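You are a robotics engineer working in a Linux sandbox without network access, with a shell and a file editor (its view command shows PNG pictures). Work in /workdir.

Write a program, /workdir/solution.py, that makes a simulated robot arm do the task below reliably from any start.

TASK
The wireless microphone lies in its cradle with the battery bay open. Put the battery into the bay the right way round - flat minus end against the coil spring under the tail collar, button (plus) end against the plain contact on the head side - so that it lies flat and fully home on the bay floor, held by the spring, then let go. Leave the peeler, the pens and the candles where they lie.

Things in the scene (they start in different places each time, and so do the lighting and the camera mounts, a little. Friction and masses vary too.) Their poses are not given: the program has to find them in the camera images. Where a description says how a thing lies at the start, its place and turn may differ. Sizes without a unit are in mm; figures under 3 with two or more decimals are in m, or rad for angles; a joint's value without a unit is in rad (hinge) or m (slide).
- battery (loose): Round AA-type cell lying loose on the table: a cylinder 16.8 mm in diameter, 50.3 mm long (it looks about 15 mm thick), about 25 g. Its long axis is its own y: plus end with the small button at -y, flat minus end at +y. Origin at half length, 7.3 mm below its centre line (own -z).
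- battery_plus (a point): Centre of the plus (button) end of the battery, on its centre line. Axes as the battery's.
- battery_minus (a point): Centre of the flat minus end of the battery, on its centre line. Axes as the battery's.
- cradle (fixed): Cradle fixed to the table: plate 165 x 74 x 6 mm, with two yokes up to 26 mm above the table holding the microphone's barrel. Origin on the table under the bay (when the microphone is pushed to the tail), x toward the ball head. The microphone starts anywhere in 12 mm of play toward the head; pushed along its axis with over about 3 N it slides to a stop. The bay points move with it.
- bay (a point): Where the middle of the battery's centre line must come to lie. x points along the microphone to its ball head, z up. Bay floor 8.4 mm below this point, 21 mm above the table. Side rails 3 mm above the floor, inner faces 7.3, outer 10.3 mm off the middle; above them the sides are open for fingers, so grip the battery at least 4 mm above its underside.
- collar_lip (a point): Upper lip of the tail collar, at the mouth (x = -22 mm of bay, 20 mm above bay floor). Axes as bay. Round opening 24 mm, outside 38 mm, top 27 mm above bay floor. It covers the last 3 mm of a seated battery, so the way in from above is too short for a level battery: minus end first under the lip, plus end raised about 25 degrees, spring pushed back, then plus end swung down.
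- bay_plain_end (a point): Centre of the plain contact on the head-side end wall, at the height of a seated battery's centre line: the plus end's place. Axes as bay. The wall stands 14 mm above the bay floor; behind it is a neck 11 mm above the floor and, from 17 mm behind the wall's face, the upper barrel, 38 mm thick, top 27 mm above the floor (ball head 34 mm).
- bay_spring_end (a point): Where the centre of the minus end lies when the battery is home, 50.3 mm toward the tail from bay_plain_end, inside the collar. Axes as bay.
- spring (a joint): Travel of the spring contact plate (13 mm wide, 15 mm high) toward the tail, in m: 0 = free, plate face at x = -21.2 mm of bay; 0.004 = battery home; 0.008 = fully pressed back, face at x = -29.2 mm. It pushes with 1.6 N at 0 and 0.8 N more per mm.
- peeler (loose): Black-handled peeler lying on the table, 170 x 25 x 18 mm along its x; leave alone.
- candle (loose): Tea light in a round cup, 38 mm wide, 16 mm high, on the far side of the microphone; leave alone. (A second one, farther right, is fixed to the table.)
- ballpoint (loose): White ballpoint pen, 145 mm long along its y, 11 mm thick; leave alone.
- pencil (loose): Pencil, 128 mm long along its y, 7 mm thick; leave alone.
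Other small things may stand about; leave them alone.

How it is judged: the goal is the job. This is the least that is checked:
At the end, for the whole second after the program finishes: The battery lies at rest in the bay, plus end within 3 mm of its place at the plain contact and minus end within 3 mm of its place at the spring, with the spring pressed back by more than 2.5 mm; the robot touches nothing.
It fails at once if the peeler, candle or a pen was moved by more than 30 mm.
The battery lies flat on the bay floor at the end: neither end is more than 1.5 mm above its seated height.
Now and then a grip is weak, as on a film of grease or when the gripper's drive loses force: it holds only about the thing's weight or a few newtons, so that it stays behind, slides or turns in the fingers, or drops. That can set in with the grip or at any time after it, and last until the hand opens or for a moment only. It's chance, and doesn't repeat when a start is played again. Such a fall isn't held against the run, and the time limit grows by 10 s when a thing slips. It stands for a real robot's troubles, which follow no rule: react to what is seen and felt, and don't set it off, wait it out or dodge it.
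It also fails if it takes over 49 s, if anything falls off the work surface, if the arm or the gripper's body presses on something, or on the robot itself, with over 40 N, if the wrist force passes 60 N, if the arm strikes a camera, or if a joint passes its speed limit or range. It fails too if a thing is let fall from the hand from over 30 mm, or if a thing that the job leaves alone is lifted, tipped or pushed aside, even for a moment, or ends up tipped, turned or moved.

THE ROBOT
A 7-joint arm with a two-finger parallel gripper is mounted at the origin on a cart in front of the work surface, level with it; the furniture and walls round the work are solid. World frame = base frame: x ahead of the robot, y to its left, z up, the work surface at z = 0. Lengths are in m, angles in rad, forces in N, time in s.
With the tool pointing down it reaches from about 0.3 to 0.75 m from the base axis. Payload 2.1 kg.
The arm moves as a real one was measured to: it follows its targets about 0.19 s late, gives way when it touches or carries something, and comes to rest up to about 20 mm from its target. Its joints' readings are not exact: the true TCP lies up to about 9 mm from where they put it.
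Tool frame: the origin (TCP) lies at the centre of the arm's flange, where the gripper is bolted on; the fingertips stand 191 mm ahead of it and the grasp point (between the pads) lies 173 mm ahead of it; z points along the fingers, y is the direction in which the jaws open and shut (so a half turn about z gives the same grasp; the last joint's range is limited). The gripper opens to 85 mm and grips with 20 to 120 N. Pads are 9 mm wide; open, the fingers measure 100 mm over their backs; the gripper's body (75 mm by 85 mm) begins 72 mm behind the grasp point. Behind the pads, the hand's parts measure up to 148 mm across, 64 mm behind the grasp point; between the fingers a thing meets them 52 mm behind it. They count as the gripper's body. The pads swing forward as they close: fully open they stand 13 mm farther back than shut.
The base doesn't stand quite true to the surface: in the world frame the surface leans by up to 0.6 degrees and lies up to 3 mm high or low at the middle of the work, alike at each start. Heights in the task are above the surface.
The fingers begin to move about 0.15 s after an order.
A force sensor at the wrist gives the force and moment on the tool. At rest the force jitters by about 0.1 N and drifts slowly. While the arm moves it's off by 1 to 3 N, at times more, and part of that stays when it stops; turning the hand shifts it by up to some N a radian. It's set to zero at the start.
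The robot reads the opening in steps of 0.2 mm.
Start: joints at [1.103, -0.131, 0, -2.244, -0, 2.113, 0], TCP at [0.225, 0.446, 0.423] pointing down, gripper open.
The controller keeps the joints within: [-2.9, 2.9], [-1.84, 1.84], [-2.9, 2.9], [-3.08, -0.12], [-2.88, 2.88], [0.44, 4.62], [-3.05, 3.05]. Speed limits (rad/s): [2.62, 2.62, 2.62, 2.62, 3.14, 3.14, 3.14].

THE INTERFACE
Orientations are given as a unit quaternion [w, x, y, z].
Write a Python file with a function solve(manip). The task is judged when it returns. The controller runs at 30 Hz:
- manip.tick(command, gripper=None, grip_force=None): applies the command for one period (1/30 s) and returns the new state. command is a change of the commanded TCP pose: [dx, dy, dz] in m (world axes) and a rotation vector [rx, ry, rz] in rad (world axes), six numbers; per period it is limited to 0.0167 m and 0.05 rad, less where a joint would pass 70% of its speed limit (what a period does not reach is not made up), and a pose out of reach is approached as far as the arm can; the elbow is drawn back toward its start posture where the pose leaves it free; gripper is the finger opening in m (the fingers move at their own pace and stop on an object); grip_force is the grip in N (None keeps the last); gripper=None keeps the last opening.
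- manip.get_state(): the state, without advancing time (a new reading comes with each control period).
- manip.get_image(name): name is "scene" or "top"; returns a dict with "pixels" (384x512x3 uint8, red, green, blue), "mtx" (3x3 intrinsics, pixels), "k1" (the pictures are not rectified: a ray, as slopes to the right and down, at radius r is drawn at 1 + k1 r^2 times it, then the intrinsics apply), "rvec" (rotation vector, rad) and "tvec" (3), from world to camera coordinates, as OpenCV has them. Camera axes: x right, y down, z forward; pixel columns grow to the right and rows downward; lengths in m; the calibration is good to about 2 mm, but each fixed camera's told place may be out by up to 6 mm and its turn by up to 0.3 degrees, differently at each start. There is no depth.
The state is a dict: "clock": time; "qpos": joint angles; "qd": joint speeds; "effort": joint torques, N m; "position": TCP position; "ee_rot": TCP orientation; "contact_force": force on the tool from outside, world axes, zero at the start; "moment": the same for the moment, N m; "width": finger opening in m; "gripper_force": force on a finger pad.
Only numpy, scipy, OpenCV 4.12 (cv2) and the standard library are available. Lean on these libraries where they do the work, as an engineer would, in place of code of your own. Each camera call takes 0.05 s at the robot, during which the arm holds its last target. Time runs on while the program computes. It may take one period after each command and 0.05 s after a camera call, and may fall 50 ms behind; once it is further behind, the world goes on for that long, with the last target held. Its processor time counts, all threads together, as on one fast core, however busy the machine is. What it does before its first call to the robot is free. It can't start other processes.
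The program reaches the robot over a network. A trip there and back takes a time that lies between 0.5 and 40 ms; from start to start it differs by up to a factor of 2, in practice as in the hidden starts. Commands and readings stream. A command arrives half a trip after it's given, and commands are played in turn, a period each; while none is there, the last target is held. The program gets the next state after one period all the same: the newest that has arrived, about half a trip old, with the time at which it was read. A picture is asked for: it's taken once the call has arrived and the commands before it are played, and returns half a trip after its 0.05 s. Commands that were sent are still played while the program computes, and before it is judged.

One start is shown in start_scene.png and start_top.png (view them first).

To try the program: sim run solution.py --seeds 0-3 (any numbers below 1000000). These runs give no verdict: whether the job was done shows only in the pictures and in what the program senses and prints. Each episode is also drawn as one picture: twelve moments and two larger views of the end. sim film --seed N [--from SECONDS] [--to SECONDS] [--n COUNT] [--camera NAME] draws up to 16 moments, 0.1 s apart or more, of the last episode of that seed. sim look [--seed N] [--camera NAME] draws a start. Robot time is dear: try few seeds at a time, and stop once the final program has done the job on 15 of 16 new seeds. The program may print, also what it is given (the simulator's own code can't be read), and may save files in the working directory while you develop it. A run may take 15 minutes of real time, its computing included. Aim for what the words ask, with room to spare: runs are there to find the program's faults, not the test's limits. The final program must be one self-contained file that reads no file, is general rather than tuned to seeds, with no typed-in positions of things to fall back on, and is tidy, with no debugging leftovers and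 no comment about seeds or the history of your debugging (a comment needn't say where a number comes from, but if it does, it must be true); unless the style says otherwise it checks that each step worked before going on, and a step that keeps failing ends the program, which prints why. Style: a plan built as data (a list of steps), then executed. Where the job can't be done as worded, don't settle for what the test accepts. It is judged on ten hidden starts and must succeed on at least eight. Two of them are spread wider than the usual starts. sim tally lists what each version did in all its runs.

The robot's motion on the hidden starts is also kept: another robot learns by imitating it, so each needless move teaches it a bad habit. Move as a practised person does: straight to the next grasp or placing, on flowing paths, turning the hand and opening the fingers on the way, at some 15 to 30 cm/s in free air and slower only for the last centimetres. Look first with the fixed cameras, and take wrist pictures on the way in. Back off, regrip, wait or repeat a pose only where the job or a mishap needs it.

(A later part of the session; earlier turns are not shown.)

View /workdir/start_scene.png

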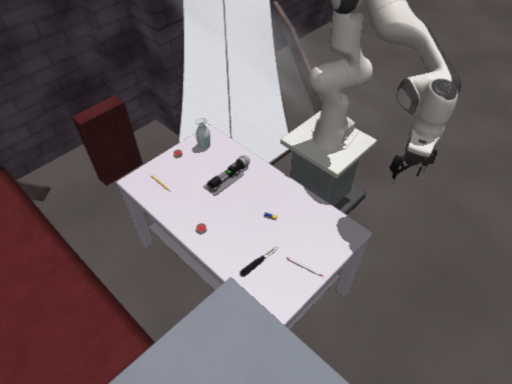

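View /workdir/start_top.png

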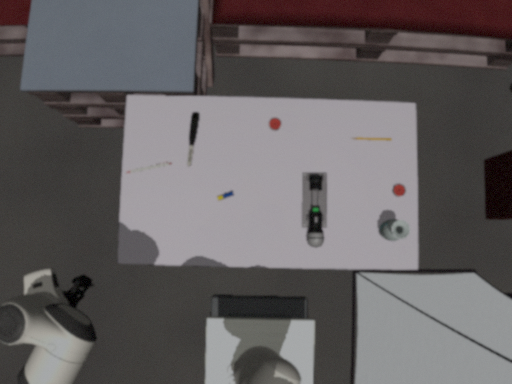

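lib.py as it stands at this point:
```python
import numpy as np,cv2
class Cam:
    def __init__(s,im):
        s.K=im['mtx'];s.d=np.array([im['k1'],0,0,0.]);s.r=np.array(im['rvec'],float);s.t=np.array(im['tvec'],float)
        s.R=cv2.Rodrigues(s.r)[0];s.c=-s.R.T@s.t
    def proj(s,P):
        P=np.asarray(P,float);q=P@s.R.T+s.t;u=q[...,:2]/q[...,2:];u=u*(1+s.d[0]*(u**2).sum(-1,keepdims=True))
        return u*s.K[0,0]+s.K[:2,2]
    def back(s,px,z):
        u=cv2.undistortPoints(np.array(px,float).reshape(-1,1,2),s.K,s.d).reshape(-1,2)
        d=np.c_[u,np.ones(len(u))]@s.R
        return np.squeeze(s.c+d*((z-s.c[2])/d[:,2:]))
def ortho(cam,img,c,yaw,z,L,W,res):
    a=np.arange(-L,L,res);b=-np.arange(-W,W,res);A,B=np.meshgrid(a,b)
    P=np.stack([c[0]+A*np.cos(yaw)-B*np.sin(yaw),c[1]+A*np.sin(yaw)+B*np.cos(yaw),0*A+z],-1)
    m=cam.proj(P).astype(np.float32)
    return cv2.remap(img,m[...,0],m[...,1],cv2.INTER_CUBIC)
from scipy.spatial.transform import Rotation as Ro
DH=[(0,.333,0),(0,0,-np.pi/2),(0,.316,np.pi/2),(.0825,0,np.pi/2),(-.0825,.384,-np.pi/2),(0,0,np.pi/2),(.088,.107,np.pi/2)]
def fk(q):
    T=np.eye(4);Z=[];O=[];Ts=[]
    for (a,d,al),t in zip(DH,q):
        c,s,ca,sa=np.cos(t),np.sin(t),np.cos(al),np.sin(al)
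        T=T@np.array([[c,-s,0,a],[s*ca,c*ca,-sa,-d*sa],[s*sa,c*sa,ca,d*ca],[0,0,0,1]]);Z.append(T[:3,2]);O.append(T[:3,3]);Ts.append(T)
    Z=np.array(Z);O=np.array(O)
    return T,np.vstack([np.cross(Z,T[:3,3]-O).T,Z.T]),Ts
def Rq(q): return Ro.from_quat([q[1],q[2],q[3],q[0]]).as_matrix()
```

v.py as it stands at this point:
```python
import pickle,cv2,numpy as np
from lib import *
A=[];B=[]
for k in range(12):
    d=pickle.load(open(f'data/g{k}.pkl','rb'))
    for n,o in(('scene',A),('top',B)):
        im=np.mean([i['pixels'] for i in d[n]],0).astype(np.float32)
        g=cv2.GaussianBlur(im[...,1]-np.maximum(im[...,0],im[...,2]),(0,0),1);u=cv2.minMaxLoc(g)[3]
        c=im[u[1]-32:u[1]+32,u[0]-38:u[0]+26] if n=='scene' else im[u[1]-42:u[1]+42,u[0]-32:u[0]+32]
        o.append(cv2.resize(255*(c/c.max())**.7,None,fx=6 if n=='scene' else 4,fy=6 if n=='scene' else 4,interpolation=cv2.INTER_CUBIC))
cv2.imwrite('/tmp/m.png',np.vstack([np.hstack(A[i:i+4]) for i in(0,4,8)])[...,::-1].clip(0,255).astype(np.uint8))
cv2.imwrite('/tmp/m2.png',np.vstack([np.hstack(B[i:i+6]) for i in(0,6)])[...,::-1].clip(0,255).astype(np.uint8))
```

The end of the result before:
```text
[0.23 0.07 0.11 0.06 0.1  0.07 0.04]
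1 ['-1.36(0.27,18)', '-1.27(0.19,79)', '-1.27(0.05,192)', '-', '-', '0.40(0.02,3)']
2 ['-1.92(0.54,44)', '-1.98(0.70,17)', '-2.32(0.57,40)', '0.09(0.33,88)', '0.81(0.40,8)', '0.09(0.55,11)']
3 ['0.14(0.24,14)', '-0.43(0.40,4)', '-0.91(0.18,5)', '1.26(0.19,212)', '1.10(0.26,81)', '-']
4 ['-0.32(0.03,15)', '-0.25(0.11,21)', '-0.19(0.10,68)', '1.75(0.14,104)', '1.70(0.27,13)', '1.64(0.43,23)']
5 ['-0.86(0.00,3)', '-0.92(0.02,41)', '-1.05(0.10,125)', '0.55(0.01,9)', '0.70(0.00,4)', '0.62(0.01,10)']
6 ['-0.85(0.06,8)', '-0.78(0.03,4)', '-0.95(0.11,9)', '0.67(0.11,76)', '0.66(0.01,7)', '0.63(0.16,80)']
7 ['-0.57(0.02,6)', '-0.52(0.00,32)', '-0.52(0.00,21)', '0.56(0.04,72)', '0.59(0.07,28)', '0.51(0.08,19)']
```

```bash
cd /workdir; cat > lsim.py <<'E'
"""Local free-space model of the arm, for tuning only."""
from lib import *
import collections
ms=[2.4,2.3,2.4,2.4,2.6,1.6,1.6];com=np.array([[0,0,-.05],[0,-.08,0],[.03,.02,-.04],[-.04,.05,.03],[0,.03,-.11],[.06,-.01,-.01],[0,0,.03]])
KQ=np.diag([40,30,50,25,35,25,10.]);DQ=np.diag([4,6,5,5,3,2,1.]);KX=np.diag([400]*3+[15.]*3);DX=np.diag([37]*3+[2.]*3)
q0=np.array([1.103,-.131,0,-2.244,0,2.113,0])
class Sim:
    def __init__(s,seed=0,delay=7):
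        r=np.random.default_rng(seed);s.q=q0.copy();s.v=np.zeros(7);s.qc=q0.copy();s.T=fk(q0)[0];s.t=0;s.buf=collections.deque([q0.copy()]*delay)
        s.f=np.array([.95,1.2,1.08,.97,.8,.7,.54])*r.uniform(.8,1.2,7);s.b=r.uniform(-.4,.4,7)*[1,1,1,1,.5,.5,.2];s.log=[];s.w=.085
    def get_state(s):
        T=fk(s.q)[0];q=Ro.from_matrix(T[:3,:3]).as_quat()
        return dict(clock=s.t,qpos=s.q.copy(),qd=s.v.copy(),position=T[:3,3],ee_rot=np.roll(q,1),contact_force=np.zeros(3),moment=np.zeros(3),width=s.w,gripper_force=0)
    def tick(s,c,g=None,f=None):
        c=np.array(c);s.T[:3,3]+=c[:3];s.T[:3,:3]=Ro.from_rotvec(c[3:]).as_matrix()@s.T[:3,:3]
        for k in range(2):
            T,J,_=fk(s.qc);Ji=np.linalg.pinv(J);s.qc=s.qc+Ji@np.r_[s.T[:3,3]-T[:3,3],Ro.from_matrix(s.T[:3,:3]@T[:3,:3].T).as_rotvec()]+(k==0)*.017*(np.eye(7)-Ji@J)@(q0-s.qc)
        T,J,Ts=fk(s.q);M=np.diag([.2,.2,.2,.2,.08,.08,.08])
        for l in range(7):
            p=Ts[l][:3,3]+Ts[l][:3,:3]@com[l];Jl=np.zeros((3,7))
            for j in range(l+1):Jl[:,j]=np.cross(Ts[j][:3,2],p-Ts[j][:3,3])
            M=M+ms[l]*Jl.T@Jl
        K=KQ+J.T@KX@J;D=DQ+J.T@DX@J;h=1/90
        for i in range(3):
            s.buf.append(s.qc);qd=s.buf.popleft()
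            A=M/h+D;b=M@s.v/h+K@(qd-s.q)+s.b;v=s.v.copy()
            for it in range(12):
                for j in range(7):
                    r=b[j]-A[j]@v+A[j,j]*v[j];v[j]=np.sign(r)*max(abs(r)-s.f[j],0)/A[j,j]
            s.v=v;s.q=s.q+h*v
        s.t+=1/30;return s.get_state()
if __name__=='__main__':
    import pickle
    np.set_printoptions(precision=1,suppress=True,linewidth=200)
    log,_=pickle.load(open('data/ex1.pkl','rb'));m=Sim();p,R=log[0][0],log[0][1]
    for i,(p2,R2,s) in enumerate(log[:480]):
        o=m.tick(np.r_[p2-p,Ro.from_matrix(R2@R.T).as_rotvec()]);p,R=p2,R2
        if i%12==0:print((s['position']-p)*1e3,(o['position']-p)*1e3,s['qpos'][2].round(2)*100,o['qpos'][2].round(2)*100)
E
python3 lsim.py
cat > ctl.py <<'E'
from lsim import *
import itertools,sys
np.set_printoptions(precision=1,suppress=True,linewidth=200)
DT=1/30;TIP=.191;FR=np.array([.95,1.2,1.08,.97,.8,.7,.54])
def rot(x): return Ro.from_euler('xyz',[np.pi,x[4],x[3]]).as_matrix()
def diff(p,R,p0,R0): return np.r_[p-p0,Ro.from_matrix(R@R0.T).as_rotvec()]
class Arm:
    def __init__(s,m,kp=.5,ki=2.5,lam=4,v0=.02,ff=.85,lag=3,lp=.5,ma=0):
        s.__dict__.update(locals());s.s=m.get_state();s.p=s.s['position'].copy();s.R=Rq(s.s['ee_rot'])
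        s.x=np.r_[s.p+s.R[:,2]*TIP,np.arctan2(s.R[1,0],s.R[0,0]),0];s.hist=[(s.p.copy(),s.R.copy())]*8;s.I=np.zeros(7);s.fr=np.zeros(7);s.log=[];s.vl=np.zeros(6)
    def step(s,x):
        R=rot(x);p=x[:3]-R[:,2]*TIP;vel=diff(p,R,*s.hist[-1])/DT;s.hist.append((p,R));s.x=x;acc=(vel-s.vl)/DT;s.vl=vel
        J=fk(s.s['qpos'])[1];Ji=np.linalg.pinv(J);K=KQ+J.T@KX@J;D=DQ+J.T@DX@J
        e=diff(*s.hist[-1-s.lag],s.s['position'],Rq(s.s['ee_rot']));eq=Ji@e;vq=Ji@vel
        drift=s.s['qd']-Ji@J@s.s['qd']
        s.fr+=s.lp*(s.ff*FR*np.tanh((vq+drift+s.lam*eq)/s.v0)-s.fr)
        s.I+=s.ki*DT*K@eq/(1+(np.linalg.norm(vq)/.15)**2)
        off=J@np.linalg.solve(K,D@vq+s.fr+s.I)+s.kp*e+s.ma*acc
        pc=p+off[:3];Rc=Ro.from_rotvec(off[3:]).as_matrix()@R;c=diff(pc,Rc,s.p,s.R)
        c[:3]/=max(1,np.linalg.norm(c[:3])/.016);c[3:]/=max(1,np.linalg.norm(c[3:])/.049)
        s.p=s.p+c[:3];s.R=Ro.from_rotvec(c[3:]).as_matrix()@s.R;s.s=s.m.tick(c)
        Rm=Rq(s.s['ee_rot']);ph,Rh=s.hist[-s.lag]
        s.log.append(np.r_[(s.s['position']+Rm[:,2]*TIP-ph-Rh[:,2]*TIP)*1e3,np.degrees(Ro.from_matrix(Rm@Rh.T).as_rotvec())])
    def move(s,x,T):
        x0=s.x;n=round(T*30)
        for i in range(1,n+1):u=i/n;s.step(x0+(np.array(x)-x0)*u**3*(10-15*u+6*u*u))
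def trial(seed,show=False,**k):
    a=Arm(Sim(seed,6+seed%3),**k);r=np.random.default_rng(seed);x=np.array([r.uniform(.45,.6),.2,.03,r.uniform(-1,2.5),.2]);marks=[]
    for dx,T in((0,2.6),(0,.15),([.008,-.005,-.025,0,0],.6),([0,0,-.006,0,0],.4),([0,0,.0055,0,0],.35),(0,.3),([0,-.3,.04,-x[3],-.5],2),(0,.15),([-.002,.002,-.025,0,0],.6),(0,.5)):
        x=x+dx;a.move(x,T);marks.append(len(a.log)-1)
    L=np.array(a.log)
    if show:print(L[::3]);print(marks)
    return L[marks]
if __name__=='__main__':
    from multiprocessing import Pool
    def ev(k):
        E=np.array([trial(s,**k) for s in range(6)]);return k,np.sqrt((E[...,:3]**2).sum(2).mean(0)),np.sqrt((E[...,3:]**2).sum(2).mean()).round(2)
    ks=[{}]+[{a:b} for a,bs in dict(kp=(0,1),ki=(1,4),lam=(2,8),v0=(.01,.04),ff=(0,.7,1),lag=(2,4),lp=(.3,1),ma=(.008,.016)).items() for b in bs]
    for r in Pool(4).map(ev,ks):print(*r)
E
OMP_NUM_THREADS=1 python3 ctl.py
```

```text
[-0.2  0.2  0.1] [-0.2  0.2  1.9] 0.0 0.0
[-28.2  26.3  12.6] [-27.7  26.8  16. ] -2.0 -1.0
[-42.1  41.5  21. ] [-37.3  37.6  23.3] -12.0 -12.0
[-46.8  39.2  24.4] [-42.5  33.   27.2] -24.0 -26.0
[-43.5  24.6  18. ] [-37.6  20.4  20.9] -30.0 -35.0
[-15.5   1.2   3.9] [-11.3   2.4   7.3] -30.0 -36.0
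[-6.5 -0.4 -1.3] [-4.2  1.3  3.9] -27.0 -35.0
[-6.1 -0.2 -1.8] [-4.   1.2  3.4] -23.0 -34.0
[-7.8 -0.2 -2.7] [-5.8  1.3  2.7] -20.0 -32.0
[-7.9 -0.5 -0.8] [-6.   1.4  4.9] -18.0 -31.0
[-7.7 -1.   0.4] [-6.2  1.3  6. ] -16.0 -30.0
[-7.2 -1.3 -0.1] [-5.7  1.2  5.5] -14.000000000000002 -30.0
[-9.2 -1.4 -0.1] [-7.5  1.1  5.6] -13.0 -28.999999999999996
[-9.1 -1.6 -0.3] [-7.4  1.2  5.3] -11.0 -28.000000000000004
[-7.7 -1.5 -0.5] [-6.1  1.3  5.1] -10.0 -28.000000000000004
[-5.3 -1.5 -0.9] [-3.9  1.4  4.7] -9.0 -27.0
[-1.5 -0.8 -1.1] [-0.2  2.3  4.6] -8.0 -27.0
[ 2.3  0.1 -1.1] [3.4 3.1 4.3] -8.0 -27.0
[ 1.9  0.6 -2.1] [2.7 3.1 2.8] -7.000000000000001 -27.0
[ 1.6 -1.7 -2.2] [2.4 0.9 2.7] -6.0 -27.0
[ 0.5 -1.8 -2.3] [ 1.4 -0.1  2.4] -6.0 -26.0
[-0.6 -1.1 -2.3] [ 0.6 -0.   2.2] -5.0 -26.0
[-0.8  1.  -2.3] [0.4 1.7 2.2] -5.0 -26.0
[ 0.1  2.  -2.3] [0.7 5.  2.2] -5.0 -26.0
[ 1.2  2.6 -2.3] [1.7 5.6 2.2] -5.0 -26.0
[ 1.9  0.9 -2.3] [2.3 4.3 2.2] -5.0 -26.0
[ 1.8  1.2 -5.7] [ 2.3  4.3 -1.2] -5.0 -26.0
[ 1.8  1.2 -9.6] [ 2.5  4.4 -3.2] -4.0 -26.0
[ 2.1  1.3 -9.1] [ 2.8  4.6 -1.9] -4.0 -26.0
[ 2.2  1.3 -6.7] [2.9 4.6 0.1] -4.0 -26.0
[ 2.2  1.3 -2.7] [2.7 4.6 3.9] -4.0 -26.0
[1.6 1.  0.4] [1.3 4.  6. ] -4.0 -26.0
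[ 0.6  0.6 -0.2] [0.4 3.6 5.5] -4.0 -26.0
[-0.2  0.4 17.6] [-0.3  3.2 22.3] -4.0 -26.0
[-1.4 -0.2 14.6] [-1.1  2.3 17.7] -4.0 -24.0
[ 1.3  0.3 -2.3] [1.7 2.6 3. ] -4.0 -23.0
[ 5.   1.  -4.4] [5.5 3.2 0.7] -4.0 -22.0
[ 5.4  1.3 -5.5] [5.8 3.  0.7] -3.0 -22.0
[ 3.6  0.7 -1.4] [3.6 2.5 4.7] -3.0 -21.0
[1.4 0.1 2.3] [1.6 2.  8.2] -3.0 -20.0
{} [2.1 1.6 4.1 3.4 2.  2.4 2.9 2.7 4.4 3.9] 0.91
{'kp': 0} [3.7 1.9 3.1 2.1 2.3 2.1 4.1 3.1 3.5 3. ] 0.93
{'kp': 1} [1.4 1.4 6.5 6.  3.1 3.4 2.5 2.  6.1 3.6] 0.95
{'ki': 1} [2.3 1.9 4.4 2.7 2.  2.2 2.5 2.3 4.1 2.8] 0.65
{'ki': 4} [1.9 1.4 4.1 4.2 2.2 2.2 3.3 3.2 4.7 5. ] 1.13
{'lam': 2} [2.2 2.  3.9 2.4 2.  3.  3.2 3.  4.7 3.8] 0.92
{'lam': 8} [1.5 1.2 4.3 4.3 2.5 2.1 2.4 2.2 4.1 3.7] 0.89
{'v0': 0.01} [1.9 1.1 4.3 3.6 2.  2.3 2.8 2.4 4.2 3.8] 0.9
{'v0': 0.04} [2.4 2.2 4.  3.1 2.  2.4 3.1 3.1 4.6 3.8] 0.93
{'ff': 0} [3.6 3.1 4.8 2.8 3.6 3.3 2.9 3.9 4.9 1.9] 1.09
{'ff': 0.7} [2.1 1.9 3.7 2.9 2.3 2.4 3.  3.  4.1 3.7] 0.93
{'ff': 1} [2.1 1.1 4.9 4.1 1.9 2.5 2.9 2.4 4.7 4.2] 0.9
{'lag': 2} [3.1 2.  5.5 4.  2.4 2.5 3.1 2.4 5.3 4.2] 0.9
{'lag': 4} [1.5 1.5 3.2 2.8 1.5 2.1 2.8 2.9 3.7 3.4] 0.91
{'lp': 0.3} [2.1 1.8 3.8 3.  2.3 2.8 3.  2.7 4.4 3.9] 0.91
{'lp': 1} [2.  1.5 4.1 3.2 1.8 2.2 2.8 2.6 4.4 3.5] 0.9
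{'ma': 0.008} [1.4 1.4 2.9 2.7 2.1 1.8 2.6 2.3 2.8 2. ] 0.79
{'ma': 0.016} [1.3 1.1 2.1 1.9 2.2 1.6 2.3 1.9 2.5 1.1] 0.68
```

```bash
cd /workdir; sed -i 's/Sim(seed,6+seed%3)/Sim(seed,7+seed%3)/; s/ma=0)/ma=0,vf=1,mr=1)/; s/D@vq+s.fr/s.vf*D@vq+s.fr/; s/s.ma\*acc/s.ma*acc*np.repeat([1,s.mr],3)/' ctl.py; cat > opt.py <<'E'
from ctl import *
from multiprocessing import Pool
def ev(k):
    E=np.array([trial(s,**k) for s in range(6)]);e=np.sqrt((E[...,:3]**2).sum(2).mean(0));r=np.sqrt((E[...,3:]**2).sum(2).mean());return e.mean()+r,e,r
rng=np.random.default_rng(0)
with Pool(4) as P:
  for lag in(4,5):
    b=dict(kp=.5,ki=1.5,lam=5,v0=.015,ff=.85,lp=.5,ma=.014,vf=.9 if lag==4 else .7,mr=.3);bs=9
    for it in range(9):
        ks=[{**{k:float(v*np.exp(rng.normal()*(.1 if k in('ff','vf') else .25))) for k,v in b.items()},'lag':lag} for i in range(12)]
        for k in ks:k['lp']=min(k['lp'],.7);k['ff']=min(k['ff'],.95)
        R=P.map(ev,ks);o=np.argsort([r[0] for r in R])[:3];b={k:np.mean([ks[i][k] for i in o]) for k in b}
    print(lag,{k:round(float(v),3) for k,v in b.items()},ev({**b,'lag':lag}))
E
time OMP_NUM_THREADS=1 python3 opt.py
```

```text
4 {'kp': 0.243, 'ki': 0.595, 'lam': 7.05, 'v0': 0.008, 'ff': 0.949, 'lp': 0.529, 'ma': 0.011, 'vf': 0.878, 'mr': 0.662} (np.float64(1.9424292820910498), array([1.3, 1.1, 2.1, 1.3, 1.5, 1. , 1.9, 1.2, 1.5, 0.9]), np.float64(0.5566795105325385))
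5 {'kp': 0.322, 'ki': 0.753, 'lam': 7.249, 'v0': 0.012, 'ff': 0.9, 'lp': 0.643, 'ma': 0.011, 'vf': 0.912, 'mr': 0.759} (np.float64(2.049270558094829), array([1.5, 1.5, 2. , 1. , 1.3, 1.2, 2. , 1.7, 1.4, 1.2]), np.float64(0.5722249543451965))

real	2m54.272s
user	11m5.287s
sys	0m0.185s
```

```bash
cd /workdir; cat > solution.py <<'E'
"""Put the battery into the microphone's bay.

The fixed cameras find the battery and the microphone. Neither the cameras nor
the joint readings are true to better than several mm, so the hand is found in
the scene picture just above each target and the target is placed relative to
it. Heights come from touch, and the insertion is done under force control.

A hand pose is [x, y, z, yaw, pitch]: the point between the shut fingertips,
the heading of the tool's x axis, and the lean of the hand toward that heading.
"""
from collections import deque, namedtuple

import cv2
import numpy as np
from scipy.optimize import least_squares
from scipy.spatial.transform import Rotation

cv2.setNumThreads(1)

DT = 1 / 30
MM = 1e-3
UP = np.array([0.0, 0.0, 1.0])

# Battery and bay. The bay frame has x toward the microphone's head.
RADIUS, HALF_LENGTH = 8.4 * MM, 25.15 * MM
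FLOOR = 21 * MM                 # bay floor above the table
PLATE_PRESSED = -29.2 * MM      # face of the spring plate at its stop
TABLE_SLOPE = np.array([0.0, 0.0])
TABLE_HEIGHT = 2 * MM

# Grasp.
TIP = 191 * MM                  # flange to fingertips
OPENING = 34 * MM
TIP_SWING = 1.3 * MM            # fingertips stand this far back when at OPENING
GRIP_DEPTH = 3 * MM             # fingertips below the battery's centre line
GRIP_AHEAD = 1 * MM             # grasp toward the plus end from the middle
GRIP_LEAN = np.radians(12)      # toward the plus end; halves the lean needed at the bay
GRIP_FORCE, LOOSE_FORCE = 80, 20
HELD_WIDTH = (7 * MM, 19 * MM)

# Insertion.
ENTRY_X = -16 * MM              # the minus end's top edge comes down here
ENTRY_TILT, PUSH_TILT = np.radians(28), np.radians(23)
PUSH_FORCE, FLOOR_FORCE, SEAT_FORCE = 13.0, 3.5, 11.0

ATTEMPTS = 4


class StepFailed(Exception):
    """A step's check did not pass."""


def require(condition, reason):
    if not condition:
        raise StepFailed(reason)


def wrap(angle):
    return (angle + np.pi) % (2 * np.pi) - np.pi


def smoothstep(u):
    u = np.clip(u, 0, 1)
    return u * u * (3 - 2 * u)


def heading(yaw):
    return np.array([np.cos(yaw), np.sin(yaw), 0.0])


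def axes(yaw, tilt=0.0):
    """Frame whose x axis has this heading and is raised by tilt."""
    return Rotation.from_euler("yz", [-tilt, yaw]).as_matrix()


def tool_axes(pose):
    return Rotation.from_euler("xyz", [np.pi, pose[4], pose[3]]).as_matrix()


# ---------------------------------------------------------------- the arm

def twist(to, frm):
    """Displacement and rotation vector between two (position, axes) frames."""
    return np.r_[to[0] - frm[0], Rotation.from_matrix(to[1] @ frm[1].T).as_rotvec()]


class Arm:
    """Follows hand poses closely by cancelling the soft arm's lag and friction."""

    DH = [(0, .333, 0), (0, 0, -1), (0, .316, 1), (.0825, 0, 1),
          (-.0825, .384, -1), (0, 0, 1), (.088, .107, 1)]   # a, d, quarter turns
    JOINT_STIFFNESS = np.diag([40, 30, 50, 25, 35, 25, 10.0])
    JOINT_DAMPING = np.diag([4, 6, 5, 5, 3, 2, 1.0])
    TOOL_STIFFNESS = np.diag([400.0] * 3 + [15.0] * 3)
    TOOL_DAMPING = np.diag([37.0] * 3 + [2.0] * 3)
    FRICTION = np.array([.85, 1.1, .95, .87, .72, .63, .49])
    INERTIA_LEAD = np.repeat([.011, .007], 3)
    LAG = 4                     # periods from a command to the reading that shows it

    def __init__(self, manip):
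        self.manip = manip
        self.read(manip.get_state())
        self.command = self.flange
        self.pose = self.measured_pose(0.0)
        self.targets = deque([self.flange] * (self.LAG + 1), maxlen=self.LAG + 1)
        self.velocity = np.zeros(6)
        self.friction, self.integral = np.zeros(7), np.zeros(7)
        self.forces = deque([np.zeros(3)], maxlen=5)
        self.force_zero = np.zeros(3)
        self.opening = self.grip_force = None

    def read(self, state):
        self.state = state
        self.flange = (np.array(state["position"]),
                       Rotation.from_quat(state["ee_rot"], scalar_first=True).as_matrix())
        self.tip = self.flange[0] + TIP * self.flange[1][:, 2]

    def measured_pose(self, near_yaw):
        x = self.flange[1][:, 0]
        yaw = near_yaw + wrap(np.arctan2(x[1], x[0]) - near_yaw)
        return np.r_[self.tip, yaw, -np.arcsin(x[2])]

    @property
    def force(self):
        """Force on the hand since the last tare."""
        return self.state["contact_force"] - self.force_zero

    def tare(self):
        self.force_zero = np.mean(self.forces, axis=0)

    def jacobian(self):
        frame, joints = np.eye(4), []
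        for (a, d, quarter), q in zip(self.DH, self.state["qpos"]):
            c, s, ca, sa = np.cos(q), np.sin(q), 1 - abs(quarter), quarter
            frame = frame @ [[c, -s, 0, a], [s * ca, c * ca, -sa, -d * sa],
                             [s * sa, c * sa, ca, d * ca], [0, 0, 0, 1]]
            joints.append(frame[:3, 2:])
        axis, origin = np.moveaxis(joints, 2, 0)
        return np.vstack([np.cross(axis, frame[:3, 3] - origin).T, axis.T])

    def step(self, pose, push=None, at=None):
        """One period toward pose. With push, the hand exerts that force at the
        point `at`, and only its orientation is held by feedback."""
        self.pose = np.array(pose, float)
        rot = tool_axes(pose)
        target = (self.pose[:3] - TIP * rot[:, 2], rot)
        velocity = twist(target, self.targets[-1]) / DT
        acceleration = (velocity - self.velocity) / DT
        self.velocity = velocity
        self.targets.append(target)

        jac = self.jacobian()
        inverse = np.linalg.pinv(jac)
        stiffness = self.JOINT_STIFFNESS + jac.T @ self.TOOL_STIFFNESS @ jac
        damping = self.JOINT_DAMPING + jac.T @ self.TOOL_DAMPING @ jac
        error = twist(self.targets[0], self.flange)
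        torque = np.zeros(7)
        if push is not None:
            lever = at - self.flange[0]
            error[:3] = np.cross(lever, error[3:])
            torque += jac.T @ np.r_[push, np.cross(lever, push)]

        rate, joint_error = inverse @ velocity, inverse @ error
        elbow_drift = self.state["qd"] - inverse @ jac @ self.state["qd"]
        sliding = np.tanh((rate + elbow_drift + 7 * joint_error) / .012)
        self.friction += .5 * (self.FRICTION * sliding - self.friction)
        self.integral += .8 * DT * stiffness @ joint_error / (1 + rate @ rate / .15 ** 2)
        self.integral = np.clip(self.integral, -2, 2)
        torque += .88 * damping @ rate + self.friction + self.integral
        lead = (jac @ np.linalg.solve(stiffness, torque) + .3 * error
                + self.INERTIA_LEAD * np.clip(acceleration, -1.5, 1.5))

        wanted = (target[0] + lead[:3], Rotation.from_rotvec(lead[3:]).as_matrix() @ rot)
        change = twist(wanted, self.command)
        change[:3] /= max(1, np.linalg.norm(change[:3]) / .016)
        change[3:] /= max(1, np.linalg.norm(change[3:]) / .049)
        self.command = (self.command[0] + change[:3],
                        Rotation.from_rotvec(change[3:]).as_matrix() @ self.command[1])
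        self.read(self.manip.tick(change, self.opening, self.grip_force))
        self.forces.append(np.array(self.state["contact_force"]))

    def path(self, goal, rise=0.0, drop=0.0, speed=0.28, end_speed=0.0):
        """Poses, one per period, on a curve that leaves upward by `rise` and
        comes down on the goal from `drop` above it."""
        start, goal = self.pose, np.asarray(goal, float)
        u = np.linspace(0, 1, 200)[:, None]
        curve = ((1 - u) ** 3 * start[:3] + 3 * u * (1 - u) ** 2 * (start[:3] + rise * UP)
                 + 3 * u ** 2 * (1 - u) * (goal[:3] + drop * UP) + u ** 3 * goal[:3])
        along = np.r_[0, np.cumsum(np.linalg.norm(np.diff(curve, axis=0), axis=1) + 1e-9)]
        cruise = max(along[-1] / speed, np.linalg.norm(goal[3:] - start[3:]) / 1.3)
        ramp = np.clip(cruise, .2, .55)
        duration = max(cruise, ramp) + ramp
        t = np.arange(DT / 2, duration, DT)
        pace = smoothstep(np.minimum(t, duration - t) / ramp)
        pace += (t > duration / 2) * (1 - pace) * end_speed * (duration - ramp) / along[-1]
        done = np.cumsum(pace) / pace.sum()
        points = [np.interp(done * along[-1], along, column) for column in curve.T]
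        return np.column_stack([*points, start[3:] + np.outer(done, goal[3:] - start[3:])])

    def move(self, goal, **shape):
        for pose in self.path(goal, **shape):
            self.step(pose)

    def hold(self, until, seconds):
        """Hold the pose until a condition is met; say whether it was."""
        for _ in range(round(seconds / DT)):
            if until():
                return True
            self.step(self.pose)
        return until()

    def touch_down(self, goal, above, below):
        """Go down to goal, slowly from `above` it, until something is felt.
        Say whether that happened no more than `below` past it."""
        speed, lift = .022, np.r_[UP, 0, 0]
        self.tare()
        for pose in self.path(goal + above * lift, drop=.012, speed=.1, end_speed=speed):
            self.step(pose)
            if self.force[2] > 6:
                return True
        while self.tip[2] > goal[2] - below and self.pose[2] > goal[2] - below - .01:
            self.step(self.pose - speed * DT * lift)
            if self.force[2] > 2.5:
                return True
        return False

    def give_way(self):
        """Take the place where the hand has come to stand as its target."""
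        shift = self.tip - self.pose[:3]
        self.pose[:3] = self.tip
        last = (self.targets[-1][0] + shift, self.targets[-1][1])
        self.targets.extend([last] * len(self.targets))
        self.velocity = np.zeros(6)


# ------------------------------------------------- solid models, drawn in mm
# A model is a list of (material, corner points of a convex solid), far to near.

CIRCLE = np.array([heading(a)[:2] for a in np.linspace(0, 2 * np.pi, 16, endpoint=False)])


def rod(*rings, y=0.0, z=0.0):
    """Round solid along x through rings of (x, radius)."""
    return np.vstack([np.c_[np.full(len(CIRCLE), x), r * CIRCLE + [y, z]] for x, r in rings])


def post(*rings):
    """Round solid along z through rings of (z, radius)."""
    return rod(*rings)[:, ::-1]


def box(xs, ys, zs):
    return np.array([[x, y, z] for x in xs for y in ys for z in zs], float)


def placed(model, origin, rot):
    return [(material, points * MM @ rot.T + origin) for material, points in model]


def microphone_model(slide):
    """Microphone and cradle as seen from the tail side; origin on the table under the bay."""
    plate, yoke, black, green, ball, metal = range(1, 7)
    cradle = [(plate, box((-71, 94), (-37, 37), (0, 6)))]
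    cradle += [(yoke, box((x - 7.7, x + 7.7), (-24, 24), (6, 16))) for x in (-53.7, 66.1)]
    arc = np.linspace(-.67, np.pi / 2, 7)
    return [(material, points - [slide, 0, 0]) for material, points in cradle] + [
        (ball, rod(*zip(117.8 + 27.4 * np.sin(arc), 27.4 * np.cos(arc)), z=29)),
        (black, rod((86.9, 18.2), (100.8, 24), z=29)),
        (black, rod((42, 18.2), (86.9, 18.2), z=29)),
        (metal, box((55.7, 72.4), (-4.1, 4.1), (48, 49))),
        (black, box((25.2, 42.2), (-11.9, 11.9), (8.3, 32))),
        (green, box((28.3, 39.2), (-8.9, 8.9), (32, 32.5))),
        (yoke, box((-22, 25.2), (-9.7, 9.7), (6, 22))),
        (metal, box((-22, 25.2), (-9.7, 9.7), (22, 23))),
        (black, rod((-65, 17.6), (-22, 18), z=29))]


def battery_model(plus_nearer):
    """The sleeve, x toward the plus end: yellow at the flat end, blue at the button."""
    parts = [[(1, rod((-25, 7), (-8.5, 7))), (0, rod((-25, 5.5)))],
             [(2, rod((-8.5, 7), (23.5, 7))), (0, rod((23.5, 5.5)))]]
    far, near = parts if plus_nearer else parts[::-1]
    return far[:1] + near


def finger_model(width, side):
    inner = side * width / MM / 2
    return [(0, box((-4.5, 4.5), (inner, inner + side * 7), (170, 191))),
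            (0, box((-9, 9), (inner, inner + side * 12), (135, 173)))]


def gripper_model(width):
    """The gripper's black body and linkage, in the tool frame."""
    def link(*pins):
        return np.vstack([rod((-half, r), (half, r), y=y, z=z) for y, z, r, half in pins])

    swing = width / MM / 2 - 5.7
    y, z = 13.2 + swing, 71.9 + np.sqrt(57.5 ** 2 - swing ** 2)
    knuckle, drive = np.array([y + 17.6, z - 4.1]), np.array([30.6, 66.9])
    dy, dz = knuckle - drive
    span = np.hypot(dy, dz)
    crank = np.arctan2(dz, dy) - np.arccos((span ** 2 + 31.7 ** 2 - 47.7 ** 2) / (2 * span * 31.7))
    elbow = drive + 32 * heading(crank)[:2]
    side = [link((13.2, 71.9, 5.2, 19.3), (y, z, 5.2, 12)),
            link((y, z, 5.2, 11.7), (*knuckle, 5.1, 11.7)),
            link((*knuckle, 5.1, 11.7), (*elbow, 6.4, 11.7)),
            link((*drive, 7, 5), (*elbow, 6, 5)),
            box((-6.5, 6.5), (y + 1.2, y + 5.4), (z, z + 34.6))]
    body = [post((0, 37.5), (44.6, 37.5), (48, 28)),
            np.vstack([box((-13, 13), (-19.7, 19.7), (45, 98.7)),
                       link((30.1, 67.5, 10.3, 13), (-30.1, 67.5, 10.3, 13))])]
    return [(1, points) for points in body + side + [p * [1, -1, 1] for p in side]]


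WRIST_MODEL = [(0, post((-100, 48), (2, 48))),
               (0, box((0, 92), (-33, 33), (-50, 0)) @ axes(np.pi / 4).T)]


# ---------------------------------------------------------------- pictures

def blur(image, sigma):
    return cv2.GaussianBlur(image, (0, 0), sigma)


def detail(image):
    """The image without its slow changes, such as haze and broad shading."""
    return image - blur(image, 1.5)


def gradient(image):
    return np.dstack([cv2.Sobel(image, cv2.CV_32F, *order) for order in ((1, 0), (0, 1))]) / 8


def solve_for(residual, start, rounds=5):
    """Least squares on drawn models; unknowns are scaled so that 1 is about a mm."""
    def jacobian(x):
        steps = .5 * np.eye(len(x))
        return np.column_stack([residual(x + s) - residual(x - s) for s in steps])

    return least_squares(residual, start, jacobian, loss="soft_l1", f_scale=4, max_nfev=rounds).x


class View:
    """One picture with its camera's geometry."""

    SOFTNESS = {"scene": .6, "top": 1.0}    # optical blur, pixels
    OVERSAMPLE = 6

    def __init__(self, manip, name):
        shot = manip.get_image(name)
        self.pixels = shot["pixels"].astype(np.float32)
        self.matrix, self.k1 = np.array(shot["mtx"], float), shot["k1"]
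        self.rot = Rotation.from_rotvec(np.ravel(shot["rvec"])).as_matrix()
        self.origin = -self.rot.T @ np.ravel(shot["tvec"])
        self.softness = self.SOFTNESS[name]
        self.shift = np.zeros(2)            # correction to the calibration, pixels

    def project(self, points):
        local = (np.asarray(points) - self.origin) @ self.rot.T
        slope = local[..., :2] / local[..., 2:]
        slope = slope * (1 + self.k1 * np.sum(slope ** 2, axis=-1, keepdims=True))
        return slope @ self.matrix[:2, :2].T + self.matrix[:2, 2] + self.shift

    def ray(self, pixel):
        slope = cv2.undistortPoints(np.reshape(pixel - self.shift, (1, 1, 2)), self.matrix,
                                    np.array([self.k1, 0, 0, 0])).ravel()
        return np.r_[slope, 1] @ self.rot

    def point_at(self, pixel, height):
        ray = self.ray(pixel)
        return self.origin + ray * (height - self.origin[2]) / ray[2]

    def crop(self, centre, half):
        return cv2.getRectSubPix(self.pixels, (2 * half + 1,) * 2, tuple(np.round(centre)))

    def chroma(self, centre, half):
        """Colour without brightness: the table and the shadows on it come out as zero."""
        patch = self.crop(centre, half)
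        white = np.median(self.crop(centre, 25), axis=(0, 1))
        red, green, blue = np.moveaxis(patch * white.mean() / white, 2, 0)
        return np.dstack([red - green, (red + green) / 2 - blue])

    def draw(self, model, centre, half, materials):
        """The share of each pixel of a crop that each material covers."""
        size, scale = 2 * half + 1, self.OVERSAMPLE
        labels = np.zeros((size * scale,) * 2, np.uint8)
        for material, points in model:
            corners = (self.project(points) - np.round(centre) + half + .5) * scale - .5
            hull = cv2.convexHull(np.round(corners * 16).astype(np.int32))
            cv2.fillConvexPoly(labels, hull, material, shift=4)
        layers = [cv2.resize(cv2.compare(labels, m + 1, cv2.CMP_EQ), (size, size),
                             interpolation=cv2.INTER_AREA) for m in range(materials)]
        return np.dstack([blur(layer.astype(np.float32) / 255, self.softness) for layer in layers])

    def workspace(self):
        """Mask of the table-level area that the arm can work in."""
        outline = [[x, y, 0] for x in (.25, .85) for y in (-.55, 0, .55)]
        mask = np.zeros(self.pixels.shape[:2], np.float32)
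        return cv2.fillConvexPoly(mask, cv2.convexHull(self.project(outline).astype(np.int32)), 1)

    def near(self, point, radius):
        centre = tuple(int(v) for v in self.project(point))
        return cv2.circle(np.zeros(self.pixels.shape[:2], np.float32), centre, radius, 1, -1)


def mismatch(layers, patch):
    """What is left of a patch once each layer has been given its best colour."""
    layers, patch = layers.reshape(-1, layers.shape[2]), patch.reshape(-1, patch.shape[2])
    colours = np.linalg.solve(layers.T @ layers + 1e-3 * np.eye(layers.shape[1]), layers.T @ patch)
    return (layers @ colours - patch).ravel().astype(float)


def green_spots(view, mask, count):
    red, green, blue = cv2.split(view.pixels)
    greenness = blur(green - np.maximum(red, blue), 1) * mask
    for _ in range(count):
        _, strength, _, pixel = cv2.minMaxLoc(greenness)
        if strength > 10:
            yield np.array(pixel, float)
        cv2.circle(greenness, pixel, 8, 0, -1)


def spot_microphone(top):
    """Rough place of the green patch on the neck, and the heading of the head:
    along the right line the barrel and collar are dark, the bay and head light."""
    dark, light = [14, 45, 55, -65, -80, -90], [-20, -35, 80, 100]
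    weights = np.r_[np.full(len(dark), -1 / len(dark)), np.full(len(light), 1 / len(light))]
    yaws = np.radians(np.arange(0, 360, 2))
    offsets = np.array([np.outer(dark + light, heading(yaw)) * MM for yaw in yaws])
    grey = blur(top.pixels.mean(axis=2), 1.5)
    found = []
    for pixel in green_spots(top, top.workspace(), 3):
        patch = top.point_at(pixel, .032)
        samples = cv2.remap(grey, top.project(patch + offsets).astype(np.float32), None,
                            cv2.INTER_LINEAR)
        score = samples @ weights
        found.append((score.max(), patch, yaws[score.argmax()]))
    require(found, "the microphone is not in the top picture")
    return max(found, key=lambda entry: entry[0])[1:]


def fit_microphone(view, patch, yaw):
    """Point on the table under the bay, heading, and play left toward the tail."""
    pixel = next(green_spots(view, view.near(patch, 12), 1), None)
    require(pixel is not None, "the microphone is not in the scene picture")
    start = view.point_at(pixel, .032) - .034 * heading(yaw)
    seen = detail(view.crop(pixel, 36))

    def unpack(x):
        return np.r_[start[:2] + x[:2] * MM, 0], yaw + x[2] / 100, 6 + x[3]

    def residual(x):
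        origin, turn, slide = unpack(x)
        model = placed(microphone_model(slide), origin, axes(turn))
        return mismatch(detail(view.draw(model, pixel, 36, 6)), seen)

    origin, yaw, slide = unpack(solve_for(residual, np.ones(4), 7))
    return origin, yaw, np.clip(slide, 0, 12) * MM


def spot_battery(view, mask):
    """Pixels of the blue and the yellow part, or None: the bluest spot with yellow beside it."""
    red, green, blue = cv2.split(view.pixels - cv2.blur(view.pixels, (25, 25)))
    blueness = blur(blue - (red + green) / 2 - np.abs(red - green) / 4, 1)
    yellowness = blur(np.minimum(red, green) - blue, 1)
    beside = cv2.dilate(yellowness, cv2.getStructuringElement(cv2.MORPH_ELLIPSE, (19, 19)))
    _, strength, _, pixel = cv2.minMaxLoc(np.sqrt(blueness.clip(0) * beside.clip(0)) * mask)
    if strength < 12:
        return None

    def centre(colour):
        window = cv2.getRectSubPix(colour, (25, 25), pixel)
        moments = cv2.moments((window - window.max() / 2).clip(0))
        return np.array([moments["m10"], moments["m01"]]) / moments["m00"] + pixel - 12

    return centre(blueness), centre(yellowness)


def battery_between(blue, yellow):
    """Centre, heading and tilt of a battery whose two colours are centred on these points."""
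    axis = blue - yellow
    return (.69 * blue + .31 * yellow, np.arctan2(axis[1], axis[0]),
            np.arctan2(axis[2], np.hypot(*axis[:2])))


def battery_mismatch(view, pixel, seen, centre, rot, in_front=()):
    model = placed(battery_model((view.origin - centre) @ rot[:, 0] > 0), centre, rot)
    return mismatch(view.draw(model + list(in_front), pixel, len(seen) // 2, 2), seen)


def fit_lying_battery(view, spots, height):
    """Centre and heading of a battery that lies level at a known height."""
    start, yaw, _ = battery_between(*(view.point_at(pixel, height) for pixel in spots))
    pixel = view.project(start)
    seen = view.chroma(pixel, 14)

    def unpack(x):
        return start + np.r_[x[:2] - 1, 0] * MM, yaw + (x[2] - 1) / 20

    def residual(x):
        centre, turn = unpack(x)
        return battery_mismatch(view, pixel, seen, centre, axes(turn))

    return unpack(solve_for(residual, np.ones(3), 6))


def register_hand(view, arm, reach):
    """Pixel shift, within `reach` of the view's own, that lays the gripper's
    outline on the picture; and a matrix of how sharply the picture fixes it."""
    half, zoom, width = 28, 20, arm.state["width"]
    pixel = view.project(arm.flange[0] + .09 * arm.flange[1][:, 2])
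    pale = WRIST_MODEL + finger_model(width, 1) + finger_model(width, -1)
    black, masked = (view.draw(placed(model, *arm.flange), pixel, half, 1)[..., 0] for model in
                     (gripper_model(width), [(1, points) for _, points in pale]))
    edges = gradient(black) * (1 - np.clip(3 * blur(masked, .8), 0, 1))[..., None]
    seen = gradient(np.sqrt(view.crop(pixel, half + reach).mean(axis=2)))
    score = cv2.resize(-cv2.matchTemplate(seen, edges, cv2.TM_CCORR), None, fx=zoom, fy=zoom,
                       interpolation=cv2.INTER_LANCZOS4)
    _, best, _, peak = cv2.minMaxLoc(score)
    offset = (np.array(peak) + .5) / zoom - .5 - reach
    edges = edges.reshape(-1, 2)
    require(best > .5 * np.sum(edges ** 2), "the hand is not seen in the scene picture")
    return view.shift + offset, edges.T @ edges


# ---------------------------------------------------------------- the job

Step = namedtuple("Step", "name action")


class Job:
    """What is known of the scene, and the steps that act on it."""

    def __init__(self, manip):
        self.manip, self.arm = manip, Arm(manip)
        self.shift = np.zeros(2)            # scene camera's error relative to the arm, pixels
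        self.table = TABLE_HEIGHT           # surface height, by the arm's readings

    # Geometry.

    def table_at(self, point):
        return self.table + TABLE_SLOPE @ (point[:2] - [.55, 0])

    def locate(self, pixel, height):
        """Where a thing seen at a scene pixel is, given its height above the table."""
        self.scene.shift = self.shift
        rough = self.scene.point_at(pixel, self.table + height)
        return self.scene.point_at(pixel, self.table_at(rough) + height)

    def hand_for(self, centre, yaw, tilt):
        """Hand pose that puts the held battery here."""
        return np.r_[centre + axes(yaw, tilt) @ self.grip,
                     yaw + (self.sense < 0) * np.pi, self.sense * (self.lean - tilt)]

    def battery_in_bay(self, edge_x, tilt, height=0.0):
        """Hand pose and contact point for the minus end's top edge at edge_x
        and its bottom edge `height` above the floor."""
        end = np.array([edge_x + RADIUS * np.sin(tilt), 0, RADIUS * (np.cos(tilt) - 1) + height])
        end = self.bay + axes(self.bay_yaw) @ end
        centre = end + HALF_LENGTH * axes(self.bay_yaw, tilt)[:, 0]
        return self.hand_for(centre, self.bay_yaw, tilt), end

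    def choose_turn(self, centre, yaw):
        """Pick, of the two ways round, the one that the last joint can follow
        from battery to bay with the least turning; set both headings for it."""
        options = []
        for sense in (1, -1):
            flip, yaws, excess = (sense < 0) * np.pi, [], []
            for point, wanted in ((centre, yaw), (self.bay, self.bay_yaw)):
                bearing = np.arctan2(point[1], point[0])
                joint = wrap(bearing - wanted - flip)
                yaws.append(bearing - np.clip(joint, -2.92, 2.92))
                excess.append(max(0, abs(joint) - 2.92))
            turning = abs(yaws[0] - self.arm.pose[3]) + abs(yaws[1] - yaws[0])
            cost = turning + 60 * excess[0] + 1e3 * (excess[1] > 0)
            options.append((cost, sense, yaws[0] - flip, yaws[1] - flip))
        _, self.sense, self.battery_yaw, self.bay_yaw = min(options)

    def look(self):
        self.scene = View(self.manip, "scene")
        self.scene.shift = self.shift
        self.arm.read(self.manip.get_state())
        return self.scene

    def check_held(self):
        require(HELD_WIDTH[0] < self.arm.state["width"] < HELD_WIDTH[1],
                "the battery is not between the fingers")

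    # Steps.

    def survey(self):
        top, scene = View(self.manip, "top"), self.look()
        origin, self.bay_yaw, self.slide = fit_microphone(scene, *spot_microphone(top))
        self.bay_pixel = scene.project(origin + (FLOOR + RADIUS) * UP)
        self.bay = self.locate(self.bay_pixel, FLOOR + RADIUS)
        spots = spot_battery(top, top.workspace())
        require(spots, "the battery is not in the top picture")
        spots = spot_battery(scene, scene.near(top.point_at(spots[0], RADIUS), 12))
        require(spots, "the battery is not in the scene picture")
        centre, yaw = fit_lying_battery(scene, spots, RADIUS)
        self.battery_pixel = scene.project(centre)
        self.choose_turn(centre, yaw)

    def reach(self):
        arm = self.arm
        self.grip, self.lean = np.array([GRIP_AHEAD, 0, -GRIP_DEPTH]), GRIP_LEAN
        above = self.locate(self.battery_pixel, RADIUS) + .03 * UP
        arm.opening, arm.grip_force = OPENING, GRIP_FORCE
        arm.move(self.hand_for(above, self.battery_yaw, 0), drop=.07)
        self.shift, _ = register_hand(self.look(), arm, 8)

    def grasp(self):
        """Feel the table beside the battery, rise to clear the bay's rails later, and close."""
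        arm = self.arm
        corner = 4.5 * MM * np.sin(self.lean) - TIP_SWING
        centre = self.locate(self.battery_pixel, RADIUS)
        goal = self.hand_for(centre, self.battery_yaw, 0)
        goal[2] = centre[2] - RADIUS + corner
        require(arm.touch_down(goal, .008, .014), "the table was not felt")
        require(arm.tip[2] < goal[2] + .011, "the fingers came down on something")
        self.table += arm.tip[2] - goal[2]
        arm.give_way()
        centre = self.locate(self.battery_pixel, RADIUS)
        goal = self.hand_for(centre, self.battery_yaw, 0)
        arm.move(np.r_[arm.tip[:2], goal[2:]])
        arm.hold(lambda: abs(arm.tip[2] - goal[2]) < .8 * MM, .5)
        arm.opening = 0.0
        arm.hold(lambda: arm.state["gripper_force"] > .7 * GRIP_FORCE, .9)
        self.check_held()
        self.grip = (arm.tip - centre) @ axes(self.battery_yaw) * [1, 0, 1]
        self.lean = self.sense * arm.measured_pose(0)[4]

    def carry(self):
        self.bay = self.locate(self.bay_pixel, FLOOR + RADIUS)
        goal, _ = self.battery_in_bay(ENTRY_X, ENTRY_TILT, .026)
        for pose in self.arm.path(goal, rise=.09, drop=.045):
            self.arm.step(pose)
            self.check_held()

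    def aim(self):
        """Place the bay relative to the hand and the battery in it."""
        arm, view = self.arm, self.look()
        shift, sharpness = register_hand(view, arm, 2)
        weight = 4 * sharpness
        self.shift = np.linalg.solve(weight + 4 * np.eye(2), weight @ shift + 4 * self.shift)
        self.bay = self.locate(self.bay_pixel, FLOOR + RADIUS)

    def lower(self):
        arm = self.arm
        goal, _ = self.battery_in_bay(ENTRY_X, ENTRY_TILT)
        require(arm.touch_down(goal, .005, .006), "the bay floor was not felt")
        require(arm.tip[2] < goal[2] + .006, "the battery came down beside the bay")
        self.bay[2] += arm.tip[2] - goal[2]
        arm.give_way()
        self.trim = np.zeros(3)

    def press(self, edge_x, tilt, along, down, regulate, share=0.0):
        """One period of force control in the bay. `regulate` weighs the bay's
        axes for force feedback; `share` moves the load from the minus end to the grip."""
        arm = self.arm
        pose, end = self.battery_in_bay(edge_x, tilt)
        rot = axes(self.bay_yaw)
        wanted = np.array([-along, 0, -down])
        error = (wanted + arm.force @ rot) * regulate
        self.trim = np.clip(self.trim + 2.5 * DT * error, -8, 8)
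        arm.step(pose, rot @ (wanted + self.trim + .2 * error), end + share * (pose[:3] - end))
        self.check_held()
        return (arm.tip - pose[:3]) @ rot

    def push(self):
        """Slide the minus end under the lip until microphone and spring are at their stops."""
        self.stop = PLATE_PRESSED - self.slide
        for u in np.linspace(0, 1, 27):
            s = smoothstep(u)
            self.press(ENTRY_X + s * (self.stop - ENTRY_X), ENTRY_TILT + s * (PUSH_TILT - ENTRY_TILT),
                       3 * smoothstep(3 * u) + (PUSH_FORCE - 3) * smoothstep(2 * u - 1),
                       FLOOR_FORCE, [0, 1, 1])
        firm = 0
        for _ in range(45):
            off = self.press(self.stop, PUSH_TILT, PUSH_FORCE, FLOOR_FORCE, [1, 1, 1])
            require(off[0] > -.009, "the battery slid in the fingers")
            firm = firm + 1 if self.arm.force @ heading(self.bay_yaw) > PUSH_FORCE - 2 else 0
            if firm > 2:
                require(off[0] < .005, "the battery caught before the spring was pressed")
                return
        raise StepFailed("the spring's stop was not felt")

    def swing(self):
        for u in np.linspace(0, 1, 30):
            off = self.press(self.stop, PUSH_TILT * (1 - smoothstep(u)), PUSH_FORCE,
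                             FLOOR_FORCE, [1, 1, 1])
            require(off[0] > -.012, "the battery slid in the fingers")

    def seat(self):
        """Press down with a light grip, so the battery levels itself, and let the spring take it."""
        self.arm.grip_force = LOOSE_FORCE
        for u in np.linspace(0, 1, 18):
            s = smoothstep(1.5 * u)
            off = self.press(self.stop + .004 * s, 0, PUSH_FORCE * (1 - s),
                             FLOOR_FORCE + s * (SEAT_FORCE - FLOOR_FORCE), [1, 1, 1], s)
        require(off[2] < .004, "the battery did not go down to the floor")
        for u in np.linspace(0, 1, 8):
            self.trim *= .8
            self.press(self.stop + .004, 0, 0, SEAT_FORCE * (1 - u), [0, 0, 0], 1)

    def release(self):
        arm = self.arm
        arm.give_way()
        arm.opening = OPENING
        require(arm.hold(lambda: arm.state["width"] > .022, 1), "the fingers did not open")
        arm.move(arm.pose + [0, 0, .07, 0, 0])

    def verify(self):
        self.look()


PLAN = [
    Step("find the microphone and the battery", Job.survey),
    Step("reach for the battery", Job.reach),
    Step("grasp it", Job.grasp),
    Step("carry it over the bay", Job.carry),
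    Step("aim", Job.aim),
    Step("lower the minus end", Job.lower),
    Step("push the spring back", Job.push),
    Step("swing the plus end down", Job.swing),
    Step("seat it", Job.seat),
    Step("let go", Job.release),
    Step("check that it is home", Job.verify),
]


def solve(manip):
    job = Job(manip)
    for step in PLAN:
        try:
            step.action(job)
        except StepFailed as failure:
            print(f"could not {step.name}: {failure}")
            return
E
cat > dev.py <<'E'
import pickle,copy,os,time,numpy as np
SRC=open('/workdir/solution.py').read()
OPT=eval(open('/workdir/opts.txt').read())
class Rec:
    def __init__(s,m):s.m=m;s.log=[];s.ims=[];s.name='';s.job=None;s.hook=None;s.t0=0
    def get_state(s):
        st=s.m.get_state()
        if s.ims and s.ims[-1]['state'] is None:s.ims[-1]['state']=st
        return st
    def tick(s,c,g=None,f=None):
        if s.hook:g,f=s.hook(s,g,f)
        st=s.m.tick(c,g,f);s.log.append((s.name,s.job.arm.pose.copy(),st,np.array(c),s.job.arm.force_zero.copy()));return st
    def get_image(s,n):
        b=s.m.get_state();im=s.m.get_image(n);s.ims.append(dict(step=s.name,cam=n,im=im,before=b,state=None));return im
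def solve(m):
    G={'__name__':'sol'};exec(compile(SRC,'solution.py','exec'),G);r=Rec(m);snaps=[]
    def wrapstep(st):
        def act(job):
            r.job=job;r.name=st.action.__name__;r.t0=len(r.log)
            try:return st.action(job)
            finally:snaps.append((r.name,job.arm.state['clock'],job.arm.tip.copy(),{k:copy.deepcopy(v) for k,v in vars(job).items() if isinstance(v,(float,int,np.ndarray,bool,str,tuple))}))
        return st._replace(action=act)
    for k,v in G.items():
        if isinstance(v,list) and v and isinstance(v[0],G['Step']):v[:]=[wrapstep(x) for x in v]
    X={};exec(open('/workdir/hooks.py').read(),X)
    if OPT.get('hook'):r.hook=X[OPT['hook']]
    try:
        G['solve'](r);r.hook=None
        if OPT.get('after'):r.name='after';X[OPT['after']](r,G)
    finally:
        k=len([f for f in os.listdir('data') if f.startswith('r')])
        pickle.dump(dict(log=r.log,ims=r.ims,snaps=snaps),open('data/r%d.pkl'%k,'wb'))
        print('r%d'%k,' '.join('%s:%.1f'%(n,t) for n,t,_,_ in snaps))
E
echo "{}" > opts.txt; touch hooks.py
cat > off.py <<'E'
import pickle,time,numpy as np,solution as S
np.set_printoptions(precision=1,suppress=True,linewidth=200)
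class M:
    def __init__(s,d):s.d=d
    def get_state(s):return s.d['state']
    def get_image(s,n):return s.d[n][0]
for k in range(13):
    j=S.Job(M(pickle.load(open(f'data/g{k}.pkl','rb'))));t=time.process_time();j.survey()
    print(k,'%.2f'%(time.process_time()-t),j.bay*1e3,np.round(j.bay_yaw%6.2832*100,1),round(j.slide*1e3,1),j.locate(j.battery_pixel,.0084)*1e3,np.degrees(j.battery_yaw).round(),j.sense)
E
OMP_NUM_THREADS=1 python3 off.py
```

```text
0 0.19 [ 537.5 -142.2   31.4] 281.9 4.8 [535.8 164.1  10.4] -305.0 -1
1 0.21 [594.3 -53.5  31.4] 282.6 7.1 [465.9 279.   10.4] -67.0 -1
2 0.18 [539.1  -9.1  31.4] 319.6 0.9 [557.3 171.5  10.4] -187.0 -1
3 0.18 [617.1 -56.8  31.4] 307.4 0.0 [450.8 252.3  10.4] -62.0 -1
4 0.21 [507.4  27.8  31.4] 299.7 7.4 [527.7 334.4  10.4] 20.0 -1
5 0.16 [519.  -76.5  31.4] 343.5 11.3 [485.2 201.2  10.4] -272.0 -1
6 0.21 [ 627.  -185.    31.4] 290.9 7.0 [520.3 269.5  10.4] -201.0 -1
7 0.22 [464.4  16.   31.4] 276.5 3.3 [542.9 104.7  10.4] -203.0 -1
8 0.21 [622.6  42.6  31.4] 386.1 10.4 [440.6 111.9  10.4] -249.0 -1
9 0.21 [ 627.8 -190.4   31.4] 297.8 4.0 [566.  210.2  10.4] -255.0 -1
10 0.19 [ 584.5 -108.8   31.4] 247.5 2.8 [539.2 108.8  10.4] -143.0 -1
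11 0.19 [ 616.3 -113.8   31.4] 282.1 4.2 [525.2 287.7  10.4] -103.0 -1
12 0.22 [ 574.8 -141.9   31.4] 294.6 0.6 [566.  271.7  10.4] -322.0 -1
```

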